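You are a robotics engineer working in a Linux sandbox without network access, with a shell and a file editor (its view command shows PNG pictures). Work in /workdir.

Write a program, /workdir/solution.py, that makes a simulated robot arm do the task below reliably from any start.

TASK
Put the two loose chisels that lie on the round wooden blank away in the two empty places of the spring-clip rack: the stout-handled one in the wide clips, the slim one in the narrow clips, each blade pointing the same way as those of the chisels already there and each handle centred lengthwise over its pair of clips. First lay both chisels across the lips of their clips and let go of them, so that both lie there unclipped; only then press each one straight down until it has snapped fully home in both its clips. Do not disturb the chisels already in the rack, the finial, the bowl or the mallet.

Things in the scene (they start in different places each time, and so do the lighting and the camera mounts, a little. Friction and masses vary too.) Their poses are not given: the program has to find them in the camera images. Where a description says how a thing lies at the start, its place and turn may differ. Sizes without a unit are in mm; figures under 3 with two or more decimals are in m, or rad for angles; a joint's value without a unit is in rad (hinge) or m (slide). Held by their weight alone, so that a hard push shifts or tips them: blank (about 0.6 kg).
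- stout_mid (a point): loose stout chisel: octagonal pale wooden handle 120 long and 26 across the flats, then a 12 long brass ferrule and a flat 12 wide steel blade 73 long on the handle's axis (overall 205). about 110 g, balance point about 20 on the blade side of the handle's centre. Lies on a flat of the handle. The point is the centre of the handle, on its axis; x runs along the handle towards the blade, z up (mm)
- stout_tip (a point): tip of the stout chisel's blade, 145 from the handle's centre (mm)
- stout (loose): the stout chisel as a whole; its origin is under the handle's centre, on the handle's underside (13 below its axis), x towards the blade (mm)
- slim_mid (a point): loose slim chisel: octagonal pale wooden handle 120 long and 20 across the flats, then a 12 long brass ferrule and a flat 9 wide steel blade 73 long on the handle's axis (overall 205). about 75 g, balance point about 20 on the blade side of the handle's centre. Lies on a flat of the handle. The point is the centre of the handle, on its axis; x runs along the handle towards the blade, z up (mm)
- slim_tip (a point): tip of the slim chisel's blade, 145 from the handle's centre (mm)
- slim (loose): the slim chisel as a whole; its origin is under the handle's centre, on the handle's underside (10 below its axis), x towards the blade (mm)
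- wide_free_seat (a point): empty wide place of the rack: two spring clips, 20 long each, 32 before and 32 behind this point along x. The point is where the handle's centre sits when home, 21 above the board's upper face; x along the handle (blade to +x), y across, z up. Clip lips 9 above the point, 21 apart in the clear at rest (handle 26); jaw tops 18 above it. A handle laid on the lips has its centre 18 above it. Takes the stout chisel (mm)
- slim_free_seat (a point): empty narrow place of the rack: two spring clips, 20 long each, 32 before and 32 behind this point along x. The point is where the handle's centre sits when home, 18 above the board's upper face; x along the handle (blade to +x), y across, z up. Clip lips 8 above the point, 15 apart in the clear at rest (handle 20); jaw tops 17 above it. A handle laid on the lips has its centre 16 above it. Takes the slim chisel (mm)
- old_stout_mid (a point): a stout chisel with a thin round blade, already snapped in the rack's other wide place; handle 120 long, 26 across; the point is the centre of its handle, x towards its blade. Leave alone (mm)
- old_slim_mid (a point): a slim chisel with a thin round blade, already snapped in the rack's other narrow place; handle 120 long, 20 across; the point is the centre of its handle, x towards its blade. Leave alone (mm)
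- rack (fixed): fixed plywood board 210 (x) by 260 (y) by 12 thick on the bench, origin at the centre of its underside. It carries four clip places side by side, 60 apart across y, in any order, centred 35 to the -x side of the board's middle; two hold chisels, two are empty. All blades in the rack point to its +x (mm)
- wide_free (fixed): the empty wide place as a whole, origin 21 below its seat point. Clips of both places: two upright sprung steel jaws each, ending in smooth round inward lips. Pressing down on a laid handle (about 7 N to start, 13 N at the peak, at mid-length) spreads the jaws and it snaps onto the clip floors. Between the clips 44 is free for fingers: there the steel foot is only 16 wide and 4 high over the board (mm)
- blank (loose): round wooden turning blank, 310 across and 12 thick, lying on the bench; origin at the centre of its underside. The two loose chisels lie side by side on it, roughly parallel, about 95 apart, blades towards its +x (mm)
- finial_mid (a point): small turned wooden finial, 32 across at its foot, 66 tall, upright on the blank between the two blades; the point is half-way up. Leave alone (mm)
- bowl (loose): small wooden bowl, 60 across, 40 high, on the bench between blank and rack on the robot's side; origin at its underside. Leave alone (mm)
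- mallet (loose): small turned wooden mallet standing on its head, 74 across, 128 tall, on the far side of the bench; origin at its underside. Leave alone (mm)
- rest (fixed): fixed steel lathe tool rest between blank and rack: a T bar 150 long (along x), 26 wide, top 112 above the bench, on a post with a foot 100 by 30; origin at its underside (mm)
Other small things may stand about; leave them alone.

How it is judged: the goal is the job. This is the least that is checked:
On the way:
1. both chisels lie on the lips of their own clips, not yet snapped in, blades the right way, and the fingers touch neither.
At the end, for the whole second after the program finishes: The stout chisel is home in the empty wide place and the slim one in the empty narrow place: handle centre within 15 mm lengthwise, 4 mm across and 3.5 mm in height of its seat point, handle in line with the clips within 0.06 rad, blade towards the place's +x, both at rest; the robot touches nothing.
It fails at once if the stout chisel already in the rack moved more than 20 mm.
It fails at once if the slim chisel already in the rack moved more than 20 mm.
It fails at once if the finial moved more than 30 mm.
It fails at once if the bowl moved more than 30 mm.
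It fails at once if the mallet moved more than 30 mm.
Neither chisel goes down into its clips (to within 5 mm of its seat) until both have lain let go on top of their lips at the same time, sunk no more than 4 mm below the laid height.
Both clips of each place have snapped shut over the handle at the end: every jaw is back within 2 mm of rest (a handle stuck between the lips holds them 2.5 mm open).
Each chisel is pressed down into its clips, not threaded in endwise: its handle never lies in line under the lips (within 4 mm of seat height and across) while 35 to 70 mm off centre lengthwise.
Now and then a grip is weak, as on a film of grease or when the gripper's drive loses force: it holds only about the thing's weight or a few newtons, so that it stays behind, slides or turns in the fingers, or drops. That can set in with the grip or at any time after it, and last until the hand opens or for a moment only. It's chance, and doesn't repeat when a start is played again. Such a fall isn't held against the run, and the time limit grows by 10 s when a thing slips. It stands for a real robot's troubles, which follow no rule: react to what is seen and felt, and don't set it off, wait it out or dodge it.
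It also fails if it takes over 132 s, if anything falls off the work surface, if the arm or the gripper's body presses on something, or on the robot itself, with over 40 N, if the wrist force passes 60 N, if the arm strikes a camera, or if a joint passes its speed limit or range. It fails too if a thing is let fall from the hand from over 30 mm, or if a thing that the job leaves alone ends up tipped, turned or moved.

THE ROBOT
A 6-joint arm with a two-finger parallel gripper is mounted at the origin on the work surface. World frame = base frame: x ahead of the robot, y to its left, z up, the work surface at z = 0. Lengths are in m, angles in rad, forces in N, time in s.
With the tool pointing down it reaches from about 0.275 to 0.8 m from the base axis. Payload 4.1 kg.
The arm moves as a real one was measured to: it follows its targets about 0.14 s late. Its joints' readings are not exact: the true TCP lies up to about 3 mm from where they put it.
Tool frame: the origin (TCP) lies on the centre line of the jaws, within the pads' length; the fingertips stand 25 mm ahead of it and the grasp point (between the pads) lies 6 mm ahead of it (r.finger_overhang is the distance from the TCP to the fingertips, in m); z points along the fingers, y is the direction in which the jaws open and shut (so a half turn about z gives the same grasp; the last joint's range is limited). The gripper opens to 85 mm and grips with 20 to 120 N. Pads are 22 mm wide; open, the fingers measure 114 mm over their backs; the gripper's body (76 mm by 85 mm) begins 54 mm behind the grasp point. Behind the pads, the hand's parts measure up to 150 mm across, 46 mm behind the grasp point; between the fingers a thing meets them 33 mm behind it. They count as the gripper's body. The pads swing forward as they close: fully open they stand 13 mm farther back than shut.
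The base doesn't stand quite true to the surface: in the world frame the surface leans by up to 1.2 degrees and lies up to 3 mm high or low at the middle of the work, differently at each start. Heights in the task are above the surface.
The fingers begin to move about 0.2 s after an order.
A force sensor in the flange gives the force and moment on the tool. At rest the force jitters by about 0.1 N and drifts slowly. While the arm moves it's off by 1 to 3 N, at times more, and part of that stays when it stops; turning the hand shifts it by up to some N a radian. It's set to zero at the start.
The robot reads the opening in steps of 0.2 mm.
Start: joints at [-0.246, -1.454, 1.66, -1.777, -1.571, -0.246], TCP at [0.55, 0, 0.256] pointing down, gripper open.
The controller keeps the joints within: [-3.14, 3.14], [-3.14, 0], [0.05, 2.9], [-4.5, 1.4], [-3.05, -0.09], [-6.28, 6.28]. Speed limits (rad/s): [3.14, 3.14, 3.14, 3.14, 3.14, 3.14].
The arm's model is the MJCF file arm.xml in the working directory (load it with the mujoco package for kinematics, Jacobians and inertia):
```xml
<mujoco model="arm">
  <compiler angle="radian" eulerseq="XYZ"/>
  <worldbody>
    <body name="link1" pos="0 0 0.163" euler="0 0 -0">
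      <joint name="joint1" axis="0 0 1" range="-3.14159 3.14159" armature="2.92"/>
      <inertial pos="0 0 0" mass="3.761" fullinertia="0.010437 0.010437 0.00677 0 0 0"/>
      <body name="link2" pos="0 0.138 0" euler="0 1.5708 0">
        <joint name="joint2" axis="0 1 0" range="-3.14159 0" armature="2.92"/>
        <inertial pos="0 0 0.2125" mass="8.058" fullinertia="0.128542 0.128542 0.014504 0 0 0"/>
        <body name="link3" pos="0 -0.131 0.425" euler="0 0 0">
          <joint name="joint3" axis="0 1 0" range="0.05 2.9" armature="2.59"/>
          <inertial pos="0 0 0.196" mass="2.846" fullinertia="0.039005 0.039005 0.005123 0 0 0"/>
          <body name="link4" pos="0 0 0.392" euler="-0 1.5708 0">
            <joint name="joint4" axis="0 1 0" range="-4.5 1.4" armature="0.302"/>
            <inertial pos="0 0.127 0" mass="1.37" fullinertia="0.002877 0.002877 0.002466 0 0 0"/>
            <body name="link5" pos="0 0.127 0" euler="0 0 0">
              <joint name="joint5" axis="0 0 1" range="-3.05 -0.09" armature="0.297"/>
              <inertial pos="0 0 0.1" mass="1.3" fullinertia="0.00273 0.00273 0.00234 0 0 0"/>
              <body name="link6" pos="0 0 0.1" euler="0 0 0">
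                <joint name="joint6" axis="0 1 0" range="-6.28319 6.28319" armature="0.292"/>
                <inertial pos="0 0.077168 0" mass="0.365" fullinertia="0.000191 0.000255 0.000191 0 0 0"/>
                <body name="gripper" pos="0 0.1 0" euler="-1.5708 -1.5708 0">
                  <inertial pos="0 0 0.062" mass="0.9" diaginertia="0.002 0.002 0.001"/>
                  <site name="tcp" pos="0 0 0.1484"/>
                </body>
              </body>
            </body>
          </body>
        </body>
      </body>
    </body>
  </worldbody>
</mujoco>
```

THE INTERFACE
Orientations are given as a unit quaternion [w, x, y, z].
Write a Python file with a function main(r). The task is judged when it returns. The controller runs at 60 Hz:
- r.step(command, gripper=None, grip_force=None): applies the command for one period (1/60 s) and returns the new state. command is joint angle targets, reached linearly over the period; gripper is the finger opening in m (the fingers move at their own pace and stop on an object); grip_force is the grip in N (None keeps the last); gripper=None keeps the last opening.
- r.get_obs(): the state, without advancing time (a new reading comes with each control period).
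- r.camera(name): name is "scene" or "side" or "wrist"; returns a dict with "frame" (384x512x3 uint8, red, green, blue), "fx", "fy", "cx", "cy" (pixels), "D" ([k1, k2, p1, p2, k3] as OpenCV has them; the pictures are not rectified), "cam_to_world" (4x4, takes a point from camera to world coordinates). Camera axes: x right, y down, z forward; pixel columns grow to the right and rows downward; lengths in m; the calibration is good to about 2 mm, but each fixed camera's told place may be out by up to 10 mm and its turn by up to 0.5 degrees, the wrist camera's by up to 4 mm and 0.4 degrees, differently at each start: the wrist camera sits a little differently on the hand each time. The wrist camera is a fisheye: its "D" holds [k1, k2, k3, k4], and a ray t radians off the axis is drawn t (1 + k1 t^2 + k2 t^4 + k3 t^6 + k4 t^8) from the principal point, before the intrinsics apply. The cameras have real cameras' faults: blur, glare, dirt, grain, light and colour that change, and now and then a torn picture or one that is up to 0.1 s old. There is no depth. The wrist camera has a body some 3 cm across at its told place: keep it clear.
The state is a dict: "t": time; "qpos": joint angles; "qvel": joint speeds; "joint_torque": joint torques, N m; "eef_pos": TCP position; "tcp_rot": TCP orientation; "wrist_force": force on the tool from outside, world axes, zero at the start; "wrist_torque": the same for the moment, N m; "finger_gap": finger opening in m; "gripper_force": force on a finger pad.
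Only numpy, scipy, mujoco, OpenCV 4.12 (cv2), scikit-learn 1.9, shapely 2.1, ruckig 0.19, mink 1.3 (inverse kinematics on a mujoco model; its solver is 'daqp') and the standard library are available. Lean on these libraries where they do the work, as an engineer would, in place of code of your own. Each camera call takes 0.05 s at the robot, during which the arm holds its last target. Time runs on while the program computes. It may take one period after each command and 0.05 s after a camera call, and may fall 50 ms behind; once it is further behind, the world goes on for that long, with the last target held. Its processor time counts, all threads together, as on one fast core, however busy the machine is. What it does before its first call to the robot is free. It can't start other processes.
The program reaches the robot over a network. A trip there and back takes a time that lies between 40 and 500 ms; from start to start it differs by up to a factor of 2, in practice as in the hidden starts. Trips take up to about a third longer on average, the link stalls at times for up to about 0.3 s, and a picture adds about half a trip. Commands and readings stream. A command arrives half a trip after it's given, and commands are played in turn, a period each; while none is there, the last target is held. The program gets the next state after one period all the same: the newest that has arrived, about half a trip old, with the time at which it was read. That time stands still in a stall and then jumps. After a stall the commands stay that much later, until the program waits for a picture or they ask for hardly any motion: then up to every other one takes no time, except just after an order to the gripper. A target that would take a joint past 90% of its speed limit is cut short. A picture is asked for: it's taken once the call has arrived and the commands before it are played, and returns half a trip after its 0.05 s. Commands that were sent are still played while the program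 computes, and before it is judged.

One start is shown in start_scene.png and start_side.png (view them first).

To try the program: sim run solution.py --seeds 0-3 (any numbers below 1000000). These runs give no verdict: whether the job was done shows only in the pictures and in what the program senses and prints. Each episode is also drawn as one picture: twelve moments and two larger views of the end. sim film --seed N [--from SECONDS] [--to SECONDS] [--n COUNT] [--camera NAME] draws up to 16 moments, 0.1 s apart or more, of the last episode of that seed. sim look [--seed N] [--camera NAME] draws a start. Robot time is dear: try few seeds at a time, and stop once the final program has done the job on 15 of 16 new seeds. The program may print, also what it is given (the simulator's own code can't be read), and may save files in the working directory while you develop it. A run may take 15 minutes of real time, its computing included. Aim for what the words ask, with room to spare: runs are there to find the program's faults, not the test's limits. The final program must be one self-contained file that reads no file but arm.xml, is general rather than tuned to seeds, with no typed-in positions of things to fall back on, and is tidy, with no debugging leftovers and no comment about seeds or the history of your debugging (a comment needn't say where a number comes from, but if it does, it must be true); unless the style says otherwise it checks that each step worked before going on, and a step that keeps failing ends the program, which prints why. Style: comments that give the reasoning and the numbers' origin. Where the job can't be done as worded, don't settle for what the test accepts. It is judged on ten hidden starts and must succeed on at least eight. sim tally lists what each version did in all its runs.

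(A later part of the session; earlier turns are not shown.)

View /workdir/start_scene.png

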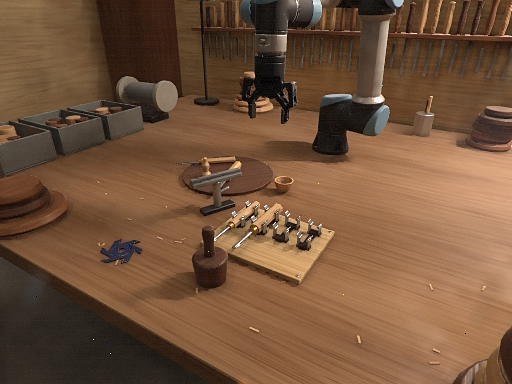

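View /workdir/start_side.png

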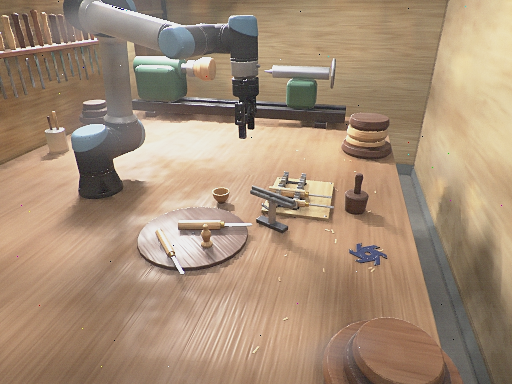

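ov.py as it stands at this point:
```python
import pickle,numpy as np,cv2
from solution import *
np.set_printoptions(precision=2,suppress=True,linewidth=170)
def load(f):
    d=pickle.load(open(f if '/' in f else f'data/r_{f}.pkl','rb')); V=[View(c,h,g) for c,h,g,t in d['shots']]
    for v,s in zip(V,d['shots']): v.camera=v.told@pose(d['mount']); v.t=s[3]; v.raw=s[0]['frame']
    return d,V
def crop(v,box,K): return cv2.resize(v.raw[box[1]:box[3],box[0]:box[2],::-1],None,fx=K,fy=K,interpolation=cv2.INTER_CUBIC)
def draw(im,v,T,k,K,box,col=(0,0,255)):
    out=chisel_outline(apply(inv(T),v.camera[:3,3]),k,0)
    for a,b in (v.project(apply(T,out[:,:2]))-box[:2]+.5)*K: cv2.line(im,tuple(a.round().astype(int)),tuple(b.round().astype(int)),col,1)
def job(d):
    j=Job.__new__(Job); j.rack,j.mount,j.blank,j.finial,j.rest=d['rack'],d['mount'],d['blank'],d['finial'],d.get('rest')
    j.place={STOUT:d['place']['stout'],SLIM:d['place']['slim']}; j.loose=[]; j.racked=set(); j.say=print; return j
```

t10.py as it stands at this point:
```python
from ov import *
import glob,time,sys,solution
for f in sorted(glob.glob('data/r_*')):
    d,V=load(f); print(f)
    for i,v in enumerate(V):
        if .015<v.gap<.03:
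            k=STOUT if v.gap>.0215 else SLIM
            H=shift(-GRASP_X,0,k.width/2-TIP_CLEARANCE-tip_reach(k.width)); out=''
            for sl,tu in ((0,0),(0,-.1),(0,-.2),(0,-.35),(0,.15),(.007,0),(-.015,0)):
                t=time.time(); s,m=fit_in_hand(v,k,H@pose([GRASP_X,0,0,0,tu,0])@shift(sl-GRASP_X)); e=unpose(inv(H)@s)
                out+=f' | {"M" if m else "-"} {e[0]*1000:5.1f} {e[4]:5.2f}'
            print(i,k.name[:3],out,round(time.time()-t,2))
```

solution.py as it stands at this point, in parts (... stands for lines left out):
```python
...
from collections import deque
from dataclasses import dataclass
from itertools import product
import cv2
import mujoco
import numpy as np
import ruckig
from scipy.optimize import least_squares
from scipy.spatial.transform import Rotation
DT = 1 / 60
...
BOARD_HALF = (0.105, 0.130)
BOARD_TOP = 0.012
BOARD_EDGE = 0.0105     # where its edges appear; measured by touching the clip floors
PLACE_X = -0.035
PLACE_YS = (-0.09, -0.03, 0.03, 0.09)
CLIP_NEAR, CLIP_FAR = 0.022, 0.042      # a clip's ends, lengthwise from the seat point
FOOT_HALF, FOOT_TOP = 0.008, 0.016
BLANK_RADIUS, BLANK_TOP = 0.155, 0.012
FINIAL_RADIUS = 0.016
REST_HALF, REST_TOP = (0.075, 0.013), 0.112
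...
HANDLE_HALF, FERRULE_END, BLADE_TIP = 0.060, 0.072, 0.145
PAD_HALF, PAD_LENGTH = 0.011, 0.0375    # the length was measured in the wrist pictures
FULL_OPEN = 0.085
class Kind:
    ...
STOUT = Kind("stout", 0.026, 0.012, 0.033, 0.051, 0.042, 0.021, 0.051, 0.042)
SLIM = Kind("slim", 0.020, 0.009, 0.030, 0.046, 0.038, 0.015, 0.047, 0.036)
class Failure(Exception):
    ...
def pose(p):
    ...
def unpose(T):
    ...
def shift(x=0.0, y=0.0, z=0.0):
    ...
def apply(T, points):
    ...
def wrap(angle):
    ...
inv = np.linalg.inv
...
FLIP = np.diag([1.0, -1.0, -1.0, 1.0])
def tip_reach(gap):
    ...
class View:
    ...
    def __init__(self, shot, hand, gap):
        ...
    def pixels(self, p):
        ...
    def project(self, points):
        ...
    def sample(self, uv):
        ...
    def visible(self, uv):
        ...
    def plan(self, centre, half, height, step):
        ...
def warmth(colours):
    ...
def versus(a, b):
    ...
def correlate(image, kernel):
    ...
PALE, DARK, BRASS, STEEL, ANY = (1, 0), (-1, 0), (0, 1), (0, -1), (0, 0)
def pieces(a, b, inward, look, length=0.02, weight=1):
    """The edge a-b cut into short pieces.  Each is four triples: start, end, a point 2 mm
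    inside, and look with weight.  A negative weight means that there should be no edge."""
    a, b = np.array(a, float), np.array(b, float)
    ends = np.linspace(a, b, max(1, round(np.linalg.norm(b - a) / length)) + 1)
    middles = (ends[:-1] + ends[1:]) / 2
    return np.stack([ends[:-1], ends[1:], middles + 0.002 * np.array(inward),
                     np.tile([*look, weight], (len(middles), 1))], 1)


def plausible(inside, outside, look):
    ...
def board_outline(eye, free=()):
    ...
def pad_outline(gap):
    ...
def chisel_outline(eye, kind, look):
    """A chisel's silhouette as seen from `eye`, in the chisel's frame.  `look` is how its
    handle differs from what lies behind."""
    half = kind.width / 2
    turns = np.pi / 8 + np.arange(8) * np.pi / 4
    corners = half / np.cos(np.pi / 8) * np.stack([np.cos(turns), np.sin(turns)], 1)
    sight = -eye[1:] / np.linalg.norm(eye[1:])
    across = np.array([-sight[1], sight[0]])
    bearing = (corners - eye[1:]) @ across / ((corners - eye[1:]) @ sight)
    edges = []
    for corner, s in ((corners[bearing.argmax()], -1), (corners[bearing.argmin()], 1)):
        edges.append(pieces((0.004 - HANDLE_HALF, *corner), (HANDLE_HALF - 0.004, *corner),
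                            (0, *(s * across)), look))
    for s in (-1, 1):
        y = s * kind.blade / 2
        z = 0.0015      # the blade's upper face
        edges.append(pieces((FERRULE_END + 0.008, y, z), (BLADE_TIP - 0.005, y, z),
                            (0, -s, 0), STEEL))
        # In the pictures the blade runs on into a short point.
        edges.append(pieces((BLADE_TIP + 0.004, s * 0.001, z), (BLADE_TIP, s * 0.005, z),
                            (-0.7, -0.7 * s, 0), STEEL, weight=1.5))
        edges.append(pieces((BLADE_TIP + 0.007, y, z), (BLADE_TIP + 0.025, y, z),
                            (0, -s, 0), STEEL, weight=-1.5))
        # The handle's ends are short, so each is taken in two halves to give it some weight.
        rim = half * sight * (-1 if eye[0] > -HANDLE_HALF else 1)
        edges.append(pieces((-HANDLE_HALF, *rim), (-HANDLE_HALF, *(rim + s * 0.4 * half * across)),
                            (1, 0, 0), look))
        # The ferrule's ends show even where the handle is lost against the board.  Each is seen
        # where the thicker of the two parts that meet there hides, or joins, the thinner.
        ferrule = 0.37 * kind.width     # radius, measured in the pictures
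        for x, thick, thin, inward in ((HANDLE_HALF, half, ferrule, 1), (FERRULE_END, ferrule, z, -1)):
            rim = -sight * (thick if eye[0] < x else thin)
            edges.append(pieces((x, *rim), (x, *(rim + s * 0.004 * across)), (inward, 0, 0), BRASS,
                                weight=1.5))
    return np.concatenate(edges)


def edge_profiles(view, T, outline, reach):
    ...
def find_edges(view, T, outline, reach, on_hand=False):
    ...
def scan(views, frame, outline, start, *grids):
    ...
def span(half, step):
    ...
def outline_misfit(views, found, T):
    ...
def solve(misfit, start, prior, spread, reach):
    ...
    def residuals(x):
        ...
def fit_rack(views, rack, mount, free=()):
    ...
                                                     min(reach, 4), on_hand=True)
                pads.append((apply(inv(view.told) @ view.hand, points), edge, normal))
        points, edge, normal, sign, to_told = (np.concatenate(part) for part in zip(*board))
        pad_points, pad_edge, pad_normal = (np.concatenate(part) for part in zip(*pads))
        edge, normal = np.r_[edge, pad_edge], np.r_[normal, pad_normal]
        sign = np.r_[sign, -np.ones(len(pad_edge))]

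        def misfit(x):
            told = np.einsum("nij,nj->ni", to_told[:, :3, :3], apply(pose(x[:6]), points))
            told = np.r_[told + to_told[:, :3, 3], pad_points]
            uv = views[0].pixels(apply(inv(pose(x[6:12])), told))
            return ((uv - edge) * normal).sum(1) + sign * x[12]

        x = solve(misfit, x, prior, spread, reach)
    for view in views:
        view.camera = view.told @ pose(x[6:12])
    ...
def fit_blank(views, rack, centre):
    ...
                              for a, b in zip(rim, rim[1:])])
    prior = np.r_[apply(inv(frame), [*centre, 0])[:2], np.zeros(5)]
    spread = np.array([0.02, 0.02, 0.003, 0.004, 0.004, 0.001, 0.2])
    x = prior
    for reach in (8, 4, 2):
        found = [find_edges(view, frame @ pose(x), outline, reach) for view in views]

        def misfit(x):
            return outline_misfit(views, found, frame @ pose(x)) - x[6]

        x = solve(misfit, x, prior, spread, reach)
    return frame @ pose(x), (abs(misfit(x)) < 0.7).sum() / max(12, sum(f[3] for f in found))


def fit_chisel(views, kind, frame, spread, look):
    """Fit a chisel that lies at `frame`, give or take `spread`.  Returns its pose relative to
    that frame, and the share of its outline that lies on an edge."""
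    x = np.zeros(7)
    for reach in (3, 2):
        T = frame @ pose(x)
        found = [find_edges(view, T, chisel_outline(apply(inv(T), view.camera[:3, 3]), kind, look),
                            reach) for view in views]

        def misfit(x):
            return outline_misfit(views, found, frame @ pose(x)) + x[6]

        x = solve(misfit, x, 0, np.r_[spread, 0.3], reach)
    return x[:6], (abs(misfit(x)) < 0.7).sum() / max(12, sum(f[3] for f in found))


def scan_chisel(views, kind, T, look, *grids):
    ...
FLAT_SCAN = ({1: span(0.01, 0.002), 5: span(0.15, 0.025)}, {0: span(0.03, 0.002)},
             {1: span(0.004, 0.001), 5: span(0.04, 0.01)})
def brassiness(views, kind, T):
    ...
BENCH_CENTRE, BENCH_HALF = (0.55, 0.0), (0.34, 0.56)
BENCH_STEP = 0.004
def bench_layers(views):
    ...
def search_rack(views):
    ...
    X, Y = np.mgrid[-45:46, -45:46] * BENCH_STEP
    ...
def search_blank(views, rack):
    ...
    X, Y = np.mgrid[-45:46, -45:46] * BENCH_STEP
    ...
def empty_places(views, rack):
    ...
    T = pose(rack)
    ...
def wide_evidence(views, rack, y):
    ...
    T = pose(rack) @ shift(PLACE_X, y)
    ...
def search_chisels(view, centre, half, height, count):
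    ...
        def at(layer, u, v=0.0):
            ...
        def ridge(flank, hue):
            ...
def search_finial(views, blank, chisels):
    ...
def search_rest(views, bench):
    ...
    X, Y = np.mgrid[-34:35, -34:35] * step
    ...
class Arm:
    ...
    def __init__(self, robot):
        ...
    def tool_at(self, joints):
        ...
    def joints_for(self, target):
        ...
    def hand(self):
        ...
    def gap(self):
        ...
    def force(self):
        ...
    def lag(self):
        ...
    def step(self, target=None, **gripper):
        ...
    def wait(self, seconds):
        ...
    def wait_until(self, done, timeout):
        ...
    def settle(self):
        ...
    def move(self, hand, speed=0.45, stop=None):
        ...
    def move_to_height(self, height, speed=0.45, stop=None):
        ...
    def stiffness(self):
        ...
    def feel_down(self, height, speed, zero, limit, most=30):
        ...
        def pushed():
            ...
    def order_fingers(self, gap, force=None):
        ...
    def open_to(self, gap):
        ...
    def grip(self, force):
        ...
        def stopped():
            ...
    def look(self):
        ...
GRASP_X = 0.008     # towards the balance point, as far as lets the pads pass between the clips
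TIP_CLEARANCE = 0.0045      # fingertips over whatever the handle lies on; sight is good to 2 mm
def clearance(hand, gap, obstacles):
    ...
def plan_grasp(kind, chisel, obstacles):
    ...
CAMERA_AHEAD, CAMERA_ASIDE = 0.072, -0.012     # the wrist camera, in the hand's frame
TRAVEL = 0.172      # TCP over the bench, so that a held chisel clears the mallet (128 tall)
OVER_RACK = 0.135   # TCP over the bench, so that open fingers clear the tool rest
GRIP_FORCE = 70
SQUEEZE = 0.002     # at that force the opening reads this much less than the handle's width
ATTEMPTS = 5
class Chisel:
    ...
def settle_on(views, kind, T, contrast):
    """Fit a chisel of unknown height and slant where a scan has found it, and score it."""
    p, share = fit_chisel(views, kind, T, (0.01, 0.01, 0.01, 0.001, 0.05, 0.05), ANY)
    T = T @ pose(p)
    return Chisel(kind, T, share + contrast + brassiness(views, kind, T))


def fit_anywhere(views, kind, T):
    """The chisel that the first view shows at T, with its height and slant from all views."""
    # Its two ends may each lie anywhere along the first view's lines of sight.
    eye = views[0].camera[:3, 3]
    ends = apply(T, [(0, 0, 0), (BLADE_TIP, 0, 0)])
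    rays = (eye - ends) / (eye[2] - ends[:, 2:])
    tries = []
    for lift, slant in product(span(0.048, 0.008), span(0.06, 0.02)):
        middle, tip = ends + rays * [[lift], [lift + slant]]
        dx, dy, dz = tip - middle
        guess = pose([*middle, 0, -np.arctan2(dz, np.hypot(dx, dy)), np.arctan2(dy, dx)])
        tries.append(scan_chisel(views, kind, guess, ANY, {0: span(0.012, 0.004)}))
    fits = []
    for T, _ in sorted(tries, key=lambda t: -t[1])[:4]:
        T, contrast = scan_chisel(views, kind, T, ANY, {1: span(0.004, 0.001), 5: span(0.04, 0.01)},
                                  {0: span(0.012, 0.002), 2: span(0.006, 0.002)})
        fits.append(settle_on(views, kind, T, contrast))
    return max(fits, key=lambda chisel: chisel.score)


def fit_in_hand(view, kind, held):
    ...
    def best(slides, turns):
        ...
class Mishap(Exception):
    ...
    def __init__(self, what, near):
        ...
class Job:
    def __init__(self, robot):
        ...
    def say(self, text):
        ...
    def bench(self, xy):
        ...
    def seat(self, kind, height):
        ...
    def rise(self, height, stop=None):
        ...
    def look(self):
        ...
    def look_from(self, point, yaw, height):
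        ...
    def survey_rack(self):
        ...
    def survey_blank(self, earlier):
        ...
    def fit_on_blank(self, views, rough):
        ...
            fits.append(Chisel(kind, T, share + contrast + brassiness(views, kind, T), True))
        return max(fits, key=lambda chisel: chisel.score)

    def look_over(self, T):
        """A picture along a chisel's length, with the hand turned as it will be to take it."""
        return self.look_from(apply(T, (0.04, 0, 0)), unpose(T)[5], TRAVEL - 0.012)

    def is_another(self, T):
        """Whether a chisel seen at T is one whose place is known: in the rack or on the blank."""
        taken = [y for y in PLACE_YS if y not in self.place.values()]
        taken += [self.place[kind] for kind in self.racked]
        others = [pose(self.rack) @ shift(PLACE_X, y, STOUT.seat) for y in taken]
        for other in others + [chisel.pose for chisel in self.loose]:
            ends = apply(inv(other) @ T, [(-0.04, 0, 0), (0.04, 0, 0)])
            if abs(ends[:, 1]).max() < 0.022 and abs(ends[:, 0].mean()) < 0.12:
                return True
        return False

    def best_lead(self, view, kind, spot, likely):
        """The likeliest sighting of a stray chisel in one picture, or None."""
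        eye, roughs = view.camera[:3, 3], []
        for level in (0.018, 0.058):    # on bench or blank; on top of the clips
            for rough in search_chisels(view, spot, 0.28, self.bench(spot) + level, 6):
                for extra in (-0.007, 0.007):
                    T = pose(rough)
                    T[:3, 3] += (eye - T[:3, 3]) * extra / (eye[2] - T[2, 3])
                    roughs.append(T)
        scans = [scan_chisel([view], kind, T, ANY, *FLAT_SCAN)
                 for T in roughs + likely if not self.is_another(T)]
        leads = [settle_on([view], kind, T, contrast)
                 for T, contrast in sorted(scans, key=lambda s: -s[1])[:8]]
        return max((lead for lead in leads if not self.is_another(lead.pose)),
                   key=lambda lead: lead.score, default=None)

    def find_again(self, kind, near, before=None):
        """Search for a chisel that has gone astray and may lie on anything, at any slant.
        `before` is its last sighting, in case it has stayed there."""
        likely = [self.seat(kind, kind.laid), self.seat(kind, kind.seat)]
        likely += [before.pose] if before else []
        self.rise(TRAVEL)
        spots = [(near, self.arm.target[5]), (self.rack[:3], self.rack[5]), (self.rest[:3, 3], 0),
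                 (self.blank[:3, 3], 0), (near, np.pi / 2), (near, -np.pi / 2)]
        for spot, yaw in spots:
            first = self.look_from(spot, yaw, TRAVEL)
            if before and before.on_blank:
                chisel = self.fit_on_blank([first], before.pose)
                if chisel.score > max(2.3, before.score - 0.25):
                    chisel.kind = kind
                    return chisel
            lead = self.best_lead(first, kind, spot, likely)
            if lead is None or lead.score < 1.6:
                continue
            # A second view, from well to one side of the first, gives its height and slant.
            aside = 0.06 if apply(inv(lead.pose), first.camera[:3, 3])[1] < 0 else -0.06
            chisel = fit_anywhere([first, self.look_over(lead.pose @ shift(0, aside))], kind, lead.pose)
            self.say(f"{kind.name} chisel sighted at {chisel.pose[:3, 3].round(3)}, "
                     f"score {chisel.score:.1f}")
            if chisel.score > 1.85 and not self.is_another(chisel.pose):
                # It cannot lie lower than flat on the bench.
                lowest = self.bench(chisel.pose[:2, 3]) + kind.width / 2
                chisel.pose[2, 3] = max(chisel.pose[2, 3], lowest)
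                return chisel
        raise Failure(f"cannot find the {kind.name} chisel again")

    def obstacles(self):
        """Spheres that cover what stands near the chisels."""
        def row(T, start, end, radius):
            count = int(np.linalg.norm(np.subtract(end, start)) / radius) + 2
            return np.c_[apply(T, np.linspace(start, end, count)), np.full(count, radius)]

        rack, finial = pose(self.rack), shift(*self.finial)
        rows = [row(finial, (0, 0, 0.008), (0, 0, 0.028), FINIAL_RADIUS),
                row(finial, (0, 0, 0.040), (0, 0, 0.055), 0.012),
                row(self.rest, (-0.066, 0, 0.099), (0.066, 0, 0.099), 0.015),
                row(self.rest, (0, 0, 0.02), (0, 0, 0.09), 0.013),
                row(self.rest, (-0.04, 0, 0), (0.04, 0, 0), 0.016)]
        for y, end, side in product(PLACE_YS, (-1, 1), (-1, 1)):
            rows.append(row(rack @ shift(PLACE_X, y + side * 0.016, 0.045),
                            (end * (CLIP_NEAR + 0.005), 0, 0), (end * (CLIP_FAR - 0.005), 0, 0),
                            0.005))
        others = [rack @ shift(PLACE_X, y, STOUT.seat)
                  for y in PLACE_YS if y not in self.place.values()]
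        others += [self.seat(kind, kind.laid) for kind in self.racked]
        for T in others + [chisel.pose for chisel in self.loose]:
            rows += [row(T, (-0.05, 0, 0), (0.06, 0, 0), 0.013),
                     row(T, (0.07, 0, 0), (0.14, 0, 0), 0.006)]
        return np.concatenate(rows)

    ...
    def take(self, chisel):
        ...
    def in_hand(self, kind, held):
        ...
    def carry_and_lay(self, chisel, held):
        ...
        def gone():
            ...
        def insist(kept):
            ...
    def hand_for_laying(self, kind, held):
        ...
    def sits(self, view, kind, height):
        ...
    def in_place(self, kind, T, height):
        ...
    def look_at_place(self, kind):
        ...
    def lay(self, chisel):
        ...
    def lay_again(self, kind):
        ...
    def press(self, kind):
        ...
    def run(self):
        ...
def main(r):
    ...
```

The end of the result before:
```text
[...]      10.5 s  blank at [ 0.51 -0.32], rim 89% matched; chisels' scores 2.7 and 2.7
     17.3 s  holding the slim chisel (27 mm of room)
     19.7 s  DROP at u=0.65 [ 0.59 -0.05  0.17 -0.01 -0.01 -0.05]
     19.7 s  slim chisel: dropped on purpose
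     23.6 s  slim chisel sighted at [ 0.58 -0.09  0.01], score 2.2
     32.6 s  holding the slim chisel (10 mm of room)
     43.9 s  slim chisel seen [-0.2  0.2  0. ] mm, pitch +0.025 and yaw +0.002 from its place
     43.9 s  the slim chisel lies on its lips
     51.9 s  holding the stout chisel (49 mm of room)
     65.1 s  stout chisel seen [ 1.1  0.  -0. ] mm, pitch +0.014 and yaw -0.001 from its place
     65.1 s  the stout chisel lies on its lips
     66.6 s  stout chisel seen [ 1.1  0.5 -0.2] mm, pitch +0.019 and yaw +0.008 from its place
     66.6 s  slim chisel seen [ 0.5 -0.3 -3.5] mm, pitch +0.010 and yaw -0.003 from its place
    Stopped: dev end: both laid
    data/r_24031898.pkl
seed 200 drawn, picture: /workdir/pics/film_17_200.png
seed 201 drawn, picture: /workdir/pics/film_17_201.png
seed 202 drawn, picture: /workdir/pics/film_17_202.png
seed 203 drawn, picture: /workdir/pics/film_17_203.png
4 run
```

```bash
cd /workdir; python - <<'E'
from ov import *
ims=[]
for f,idx in (('23982656',(6,7)),('24014592',(6,7,8,9,10,11)),('24034372',(6,7)),('24031898',(6,7))):
    d,V=load(f)
    for i in idx:
        im=crop(V[i],[140,40,370,270],2.1); cv2.putText(im,f'{f} {i} t={V[i].t:.1f}',(5,20),0,.7,(0,0,255),2); ims.append(im)
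cv2.imwrite('m.png',np.vstack([np.hstack(ims[i:i+4]) for i in range(0,len(ims),4)]))
E
```

View /workdir/m.png

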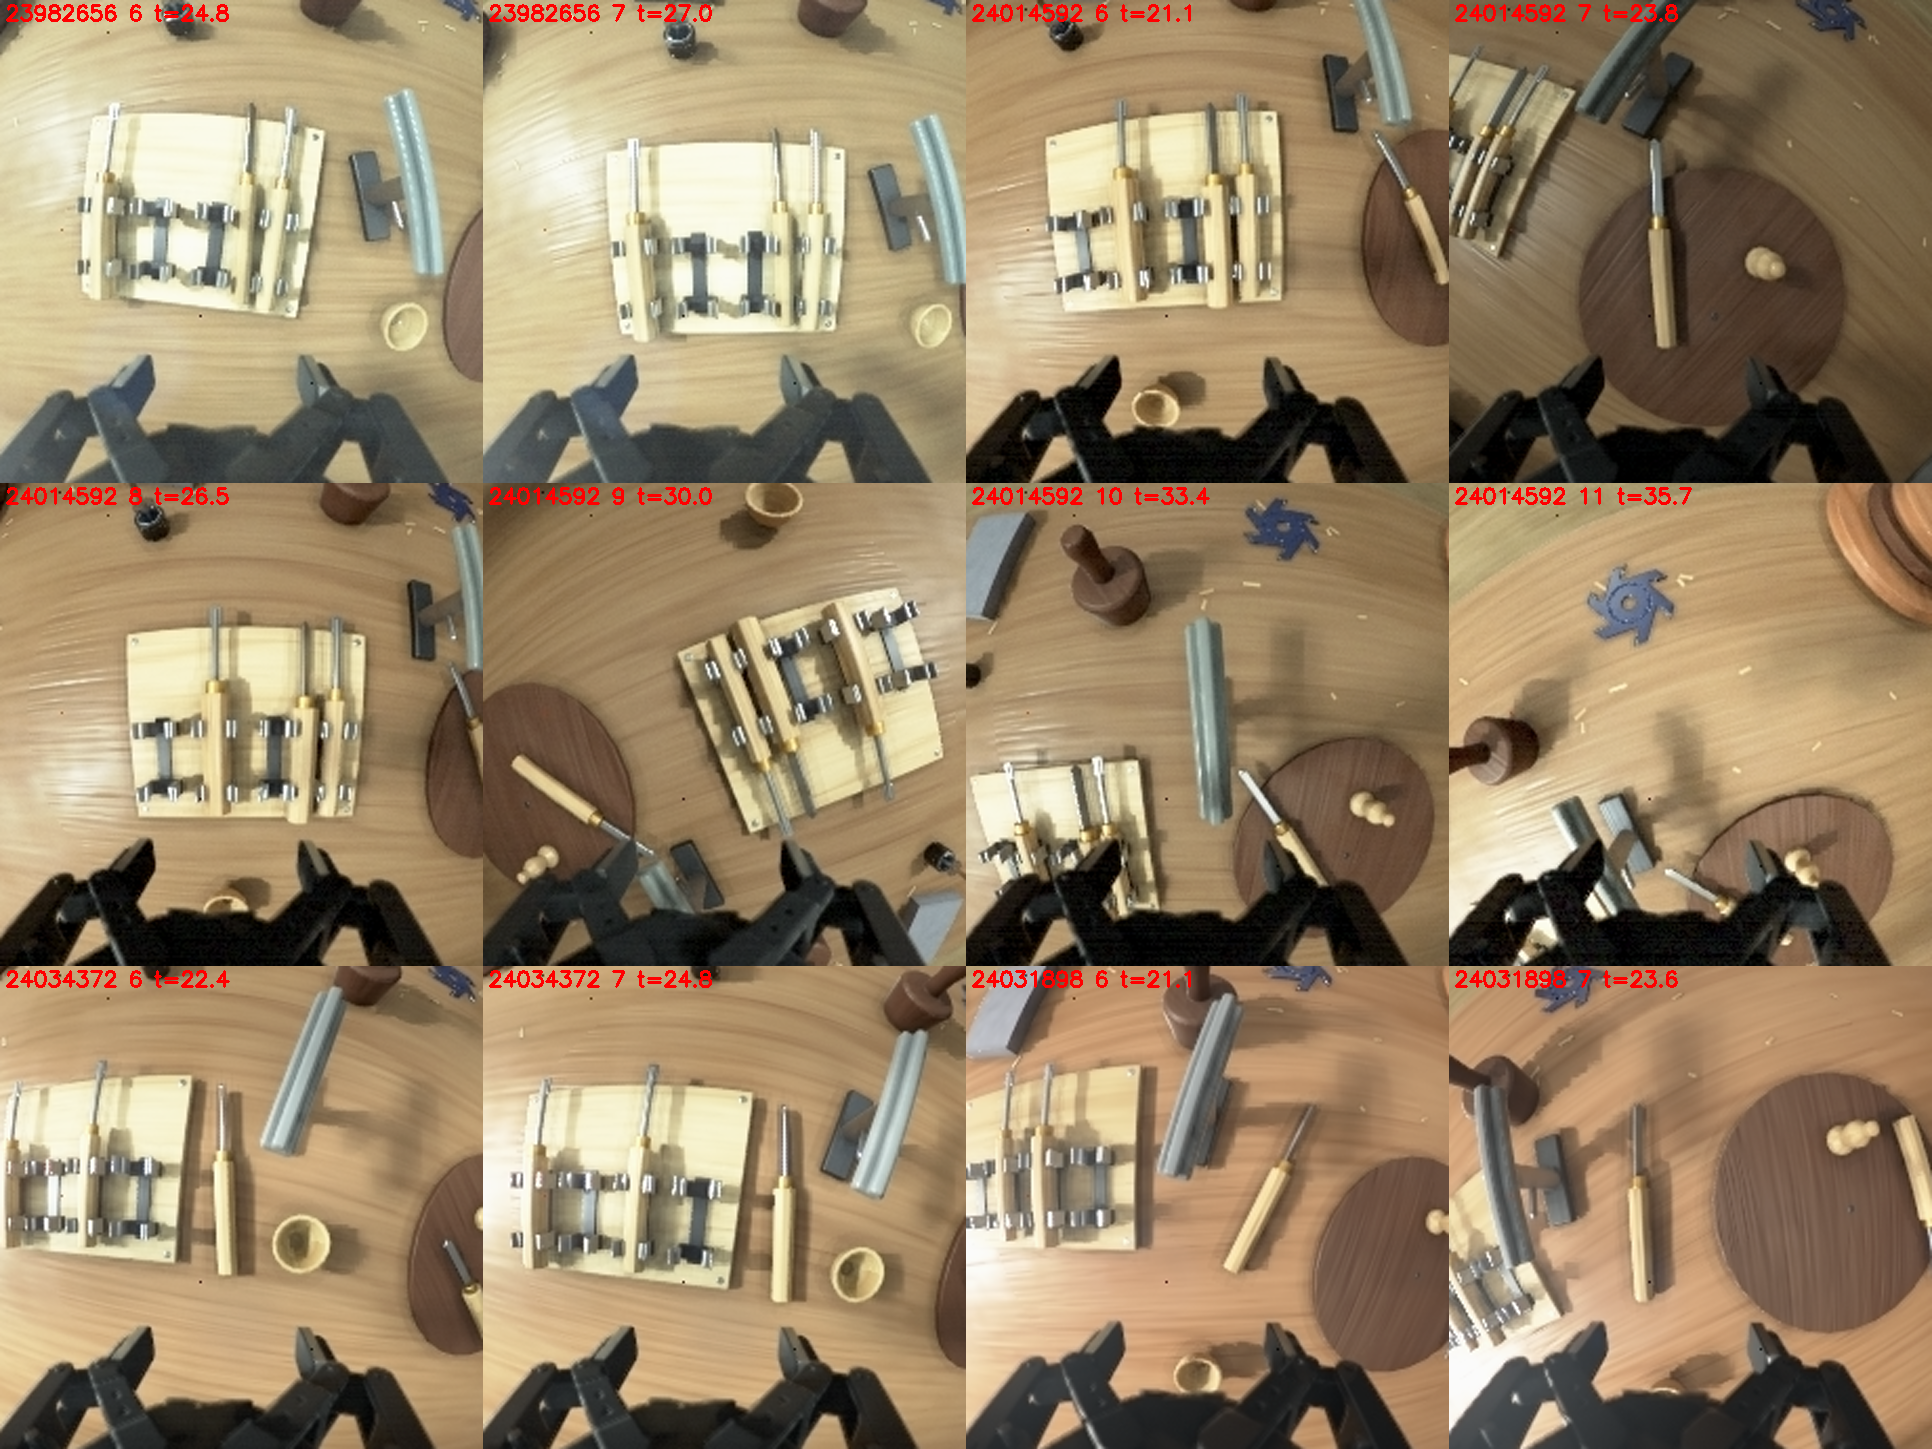

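```bash
cd /workdir; python - <<'E'
s=open('part1.py').read()
s=s.replace('''                            (0, *(s * across)), look))''','''                            (0, *(s * across)), look, weight=1 if look == PALE else 0.4))''')
s=s.replace('''        edges.append(pieces((FERRULE_END + 0.008, y, z), (BLADE_TIP - 0.005, y, z),
                            (0, -s, 0), STEEL))''','''        # "Inside" is on the blade's centre line, which is steel however the chisel has rolled.
        edges.append(pieces((FERRULE_END + 0.008, y, z), (BLADE_TIP - 0.005, y, z),
                            (0, -y / 0.002, 0), STEEL))''')
s=s.replace('''                            (0, -s, 0), STEEL, weight=-1.5))''','''                            (0, -y / 0.002, 0), STEEL, weight=-1.5))''')
s=s.replace('''    x = np.zeros(7)
    for reach in (3, 2):''','''    # The last unknowns, in pixels: how far the pale parts bleed, and how much narrower the
    # blade looks, as it does when the chisel lies on another of its flats.
    x = np.zeros(8)
    for reach in (3, 2):''')
s=s.replace('''        def misfit(x):
            return outline_misfit(views, found, frame @ pose(x)) + x[6]

        x = solve(misfit, x, 0, np.r_[spread, 0.3], reach)''','''        blade = np.concatenate([abs(f[0][:, 0] - 0.11) < 0.033 for f in found])

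        def misfit(x):
            return outline_misfit(views, found, frame @ pose(x)) + x[6] - x[7] * blade

        x = solve(misfit, x, 0, np.r_[spread, 0.3, 1.0], reach)''')
s=s.replace("a point 2 mm\n    inside,","a point just\n    inside,")
open('part1.py','w').write(s)
s=open('part3.py').read()
a=s.index('    def is_another('); b=s.index('    def best_lead(')
s=s[:a]+'''    def others(self):
        """Poses of the chisels whose places are known: in the rack, or waiting on the blank."""
        old = [pose(self.rack) @ shift(PLACE_X, y, STOUT.seat)
               for y in PLACE_YS if y not in self.place.values()]
        return (old + [self.seat(kind, kind.laid) for kind in self.racked]
                + [chisel.pose for chisel in self.loose])

    def is_another(self, view, T):
        """Whether what a view shows at T, at whatever height, is one of those chisels."""
        for other in self.others():
            ends = along_sight(view, apply(T, [(0, 0, 0), (0.1, 0, 0)]), other[2, 3])
            ends = apply(inv(other), ends)
            if abs(ends[:, 1]).max() < 0.014 and abs(ends[:, 0].mean() - 0.05) < 0.15:
                return True
        return False

'''+s[b:]
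s=s.replace("self.is_another(T)","self.is_another(view, T)").replace("self.is_another(lead.pose)","self.is_another(view, lead.pose)").replace("self.is_another(chisel.pose)","self.is_another(views[1], chisel.pose)")
s=s.replace('''            chisel = fit_anywhere([first, self.look_over(lead.pose @ shift(0, aside))], kind, lead.pose)''','''            views = [first, self.look_over(lead.pose @ shift(0, aside))]
            chisel = fit_anywhere(views, kind, lead.pose, self.bench(lead.pose[:2, 3]))''')
s=s.replace('''        eye, roughs = view.camera[:3, 3], []''','''        roughs = []''')
s=s.replace('''                    T = pose(rough)
                    T[:3, 3] += (eye - T[:3, 3]) * extra / (eye[2] - T[2, 3])
                    roughs.append(T)''','''                    roughs.append(pose([*along_sight(view, rough[:3], rough[2] + extra), *rough[3:]]))''')
s=s.replace('''        others = [rack @ shift(PLACE_X, y, STOUT.seat)
                  for y in PLACE_YS if y not in self.place.values()]
        others += [self.seat(kind, kind.laid) for kind in self.racked]
        for T in others + [chisel.pose for chisel in self.loose]:''','''        for T in self.others():''')
a=s.index('def fit_anywhere('); b=s.index('    fits = []\n    for T, _ in sorted')
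s=s[:a]+'''def along_sight(view, points, height):
    """Points moved along their lines of sight to a height."""
    eye = view.camera[:3, 3]
    return eye + (points - eye) * (height - eye[2]) / (points[..., 2:] - eye[2])


def fit_anywhere(views, kind, T, bench):
    """The chisel that the first view shows at T, with its height and slant from all views."""
    # Its ferrule and its tip may each lie anywhere along the first view's lines of sight.
    ends = apply(T, [(FERRULE_END, 0, 0), (BLADE_TIP, 0, 0)])
    tries = []
    for height, rise in product(np.arange(0.008, 0.1, 0.006), span(0.03, 0.01)):
        ferrule, tip = along_sight(views[0], ends, bench + np.array([[height], [height + rise]]))
        dx, dy, dz = tip - ferrule
        guess = pose([*ferrule, 0, -np.arctan2(dz, np.hypot(dx, dy)), np.arctan2(dy, dx)])
        tries.append(scan_chisel(views, kind, guess @ shift(-FERRULE_END), ANY,
                                 {0: span(0.002, 0.002)}))
'''+s[b:]
open('part3.py','w').write(s)
E
cat part1.py part2.py part3.py > solution.py
cat > t11.py <<'E'
from ov import *; import time
ims=[]; box=np.array([170,60,340,230]); K=2.8
for f,k,a,b in (('23982656',SLIM,6,7),('24014592',STOUT,6,8),('24014592',STOUT,8,9),('24034372',SLIM,6,7),('24031898',SLIM,6,7),('23797446',SLIM,10,9)):
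    d,V=load(f); j=job(d); v=V[4]
    C=sorted([j.fit_on_blank([v],pose(r)) for r in search_chisels(v,j.blank[:2,3],.26,j.blank[2,3]+.024,5)],key=lambda c:-c.score)
    j.loose=[c for c in C[:3] if c.kind is not k and c.score>2.1][:1]; print([round(c.score,2) for c in C])
    t=time.time(); l=j.best_lead(V[a],k,apply(V[a].hand,(0,0,0)),[j.seat(k,k.laid),j.seat(k,k.seat)]); t1=time.time()
    c=fit_anywhere([V[a],V[b]],k,l.pose,j.bench(l.pose[:2,3]))
    print(f,round(l.score,2),unpose(inv(pose(j.rack))@l.pose)*1000,round(c.score,2),unpose(inv(pose(j.rack))@c.pose)*1000,round(t1-t,2),round(time.time()-t1,2))
    for i in (a,b):
        im=crop(V[i],box,K); draw(im,V[i],c.pose,k,K,box); ims.append(im)
cv2.imwrite('m.png',np.vstack([np.hstack(ims[i:i+4]) for i in range(0,len(ims),4)]))
E
sed -i 's/k,0)$/k,ANY)/' ov.py; python t11.py; python t10.py | grep -v data | cut -c1-110 | head -32
```

View /workdir/m.png

```text
[np.float64(2.77), np.float64(2.43), np.float64(1.2), np.float64(1.07), np.float64(1.07)]
23982656 1.8 [-35.47 -47.81  34.41  -0.    -5.1  -18.01] 2.04 [-33.51 -47.67  27.31  -1.5   53.36 -16.69] 0.65 0.2
[np.float64(2.8), np.float64(2.48), np.float64(1.27), np.float64(1.17), np.float64(1.11)]
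24014592 1.12 [  29.15  -75.9    32.07   17.74   15.67 2624.35] 1.16 [  27.33  -75.24    1.71   15.54 -100.94 2646.23] 0.66 0.2
[np.float64(2.8), np.float64(2.48), np.float64(1.27), np.float64(1.17), np.float64(1.11)]
24014592 1.91 [  67.74 -103.72   65.28   18.61  -36.72 2344.73] 1.85 [  70.89 -113.28   39.55   16.46  137.73 2345.72] 0.63 0.21
[np.float64(2.83), np.float64(2.71), np.float64(1.89), np.float64(1.67), np.float64(1.42)]
24034372 1.99 [ -49.98 -181.71    9.06   -7.07   48.74  143.11] 2.15 [ -52.32 -179.93   10.5    -7.01  -17.38  121.17] 0.69 0.21
[np.float64(2.71), np.float64(2.66), np.float64(1.24), np.float64(1.13), np.float64(1.1)]
24031898 2.37 [ -67.84 -260.04   11.22    4.03    3.25 -397.91] 2.24 [ -67.95 -260.3    11.14    4.07   -2.25 -393.79] 0.64 0.2
[np.float64(2.77), np.float64(2.7), np.float64(1.76), np.float64(1.26), np.float64(0.87)]
23797446 2.22 [ -54.26 -108.98   35.64  -12.32   -1.97  -38.9 ] 2.16 [ -47.84 -121.37    1.56   -4.58 -165.75   23.69] 0.65 0.2
6 sli  | -  -1.0 -0.00 | -  -1.4 -0.10 | M  -0.0 -0.00 | M  -0.0  0.01 | M   0.0 -0.01 | M  -1.0 -0.00 | M  -1
7 sli  | -  -1.5 -0.00 | -  -0.4 -0.10 | M  -2.0 -0.00 | M  -2.0  0.01 | M  -2.0  0.03 | M  -1.0 -0.00 | M  -1
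10 sto  | -  -0.5 -0.00 | M   0.0  0.02 | M   0.0  0.04 | M   0.0  0.05 | -  -0.9  0.15 | M  -1.0  0.04 | M  -
11 sto  | -  -2.0 -0.00 | -  -1.4 -0.10 | M  -2.0 -0.00 | M  -2.0 -0.03 | M  -2.0 -0.01 | M  -1.0 -0.00 | M  -
6 sto  | -   0.0 -0.00 | -  -0.4 -0.10 | M   0.0 -0.04 | M   0.0 -0.03 | M  -0.0 -0.01 | M   1.0 -0.00 | M   1
7 sto  | -   0.0 -0.00 | -  -0.4 -0.10 | M   0.0 -0.00 | M   0.0 -0.03 | M  -0.0 -0.01 | M   1.0 -0.00 | M   1
10 sli  | -  -0.5 -0.00 | -   0.1 -0.10 | M  -0.0 -0.00 | M  -0.0  0.01 | M   0.0 -0.01 | M  -1.0 -0.00 | M  -
11 sli  | -   0.5 -0.00 | -   0.1 -0.10 | M   0.0 -0.04 | M  -0.0 -0.03 | M   0.0 -0.01 | M   1.0 -0.00 | M   
6 sto  | M   0.6 -0.40 | M   0.6 -0.38 | M   0.6 -0.40 | -   0.0 -0.35 | M  -3.6 -0.25 | M  -0.3 -0.40 | M  -0
7 sto  | M  -1.4 -0.36 | M  -1.3 -0.38 | M  -1.4 -0.36 | -  -1.4 -0.35 | M  -1.7 -0.25 | M  -0.3 -0.40 | M  -0
10 sli  | -  -1.0 -0.00 | M   0.0  0.02 | M  -2.0 -0.00 | M  -0.0  0.01 | M  -2.0 -0.01 | M  -1.0 -0.00 | M  -
11 sli  | -  -1.0 -0.00 | M   0.0  0.02 | M  -0.0 -0.00 | M  -0.0  0.01 | M  -2.0 -0.01 | M  -1.0 -0.00 | M  -
6 sto  | -   0.0 -0.00 | -  -0.4 -0.10 | M   0.0 -0.00 | M   0.0  0.01 | M  -0.0 -0.01 | M  -1.0 -0.00 | M  -1
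7 sto  | -  -1.5 -0.00 | -  -1.4 -0.10 | M  -2.0 -0.04 | M  -2.0 -0.03 | M  -2.0 -0.01 | M  -1.0 -0.04 | M  -1
10 sli  | -  -2.0 -0.00 | -  -1.4 -0.10 | M  -2.0 -0.00 | M  -2.0 -0.03 | M  -2.0 -0.01 | M  -1.0 -0.04 | M  -
11 sli  | -  -2.0 -0.00 | -  -1.9 -0.10 | M  -2.0 -0.04 | M  -2.0 -0.03 | M  -2.0 -0.05 | M  -3.0 -0.00 | M  -
6 sto  | -  -2.0 -0.00 | -  -1.9 -0.10 | M  -2.0 -0.00 | M  -2.0 -0.03 | M  -2.0 -0.01 | M  -1.0 -0.00 | M  -1
7 sto  | -  -2.0 -0.00 | -  -0.9 -0.10 | M  -2.0 -0.00 | M  -2.0  0.01 | M  -2.0 -0.01 | M  -3.0 -0.00 | M  -3
10 sli  | -  -1.0 -0.00 | M   0.0  0.02 | M   0.0  0.04 | M  -0.0  0.01 | M   0.0  0.03 | M  -1.0  0.04 | M  -
11 sli  | -  -2.0 -0.00 | M  -2.0  0.02 | M  -2.0 -0.00 | M  -2.0  0.01 | M  -2.0 -0.01 | M  -3.0 -0.00 | M  -
7 sli  | -   0.5 -0.00 | -   0.1 -0.10 | M  -0.0 -0.00 | M  -0.0  0.01 | M   0.0 -0.01 | M   1.0 -0.00 | M   1
8 sli  | -   0.5 -0.00 | -  -0.4 -0.10 | M   0.0 -0.04 | M  -0.0 -0.03 | M   0.0 -0.01 | M   1.0 -0.00 | M   1
8 sli  | M  13.8  0.24 | M  13.9  0.22 | M  13.8  0.24 | M  13.8  0.25 | M  13.8  0.23 | M  14.8  0.24 | M  14
9 sli  | M  13.8  0.24 | M  13.8  0.26 | M  13.8  0.24 | M  13.8  0.25 | M  13.8  0.23 | M  12.9  0.24 | M  14
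12 sto  | -  -1.0 -0.00 | -  -0.4 -0.10 | M   0.0 -0.04 | M   0.0 -0.03 | M   0.0 -0.05 | M  -1.0 -0.04 | M  -
13 sto  | -  -1.0 -0.00 | -  -0.4 -0.10 | M  -1.9  0.16 | M  -1.8  0.17 | -  -2.9  0.15 | M  -2.9  0.16 | M  -
8 sli  | M   8.0  0.04 | M   8.0  0.02 | M   8.0  0.04 | M   8.0  0.01 | M   8.0  0.03 | -   7.5 -0.00 | M   7
9 sli  | M   8.0 -0.00 | M   8.0  0.06 | M   8.0 -0.00 | M   8.0  0.01 | M   8.0 -0.01 | -   8.0 -0.00 | M   7
12 sto  | -  -0.5 -0.00 | -  -0.4 -0.10 | M   0.0 -0.04 | M   0.0 -0.03 | M  -0.0 -0.01 | M  -1.0 -0.04 | M  -
13 sto  | -  -1.5 -0.00 | -  -1.4 -0.10 | M  -2.0 -0.04 | M  -2.0 -0.03 | M  -2.0 -0.05 | M  -1.0 -0.04 | M  -
```

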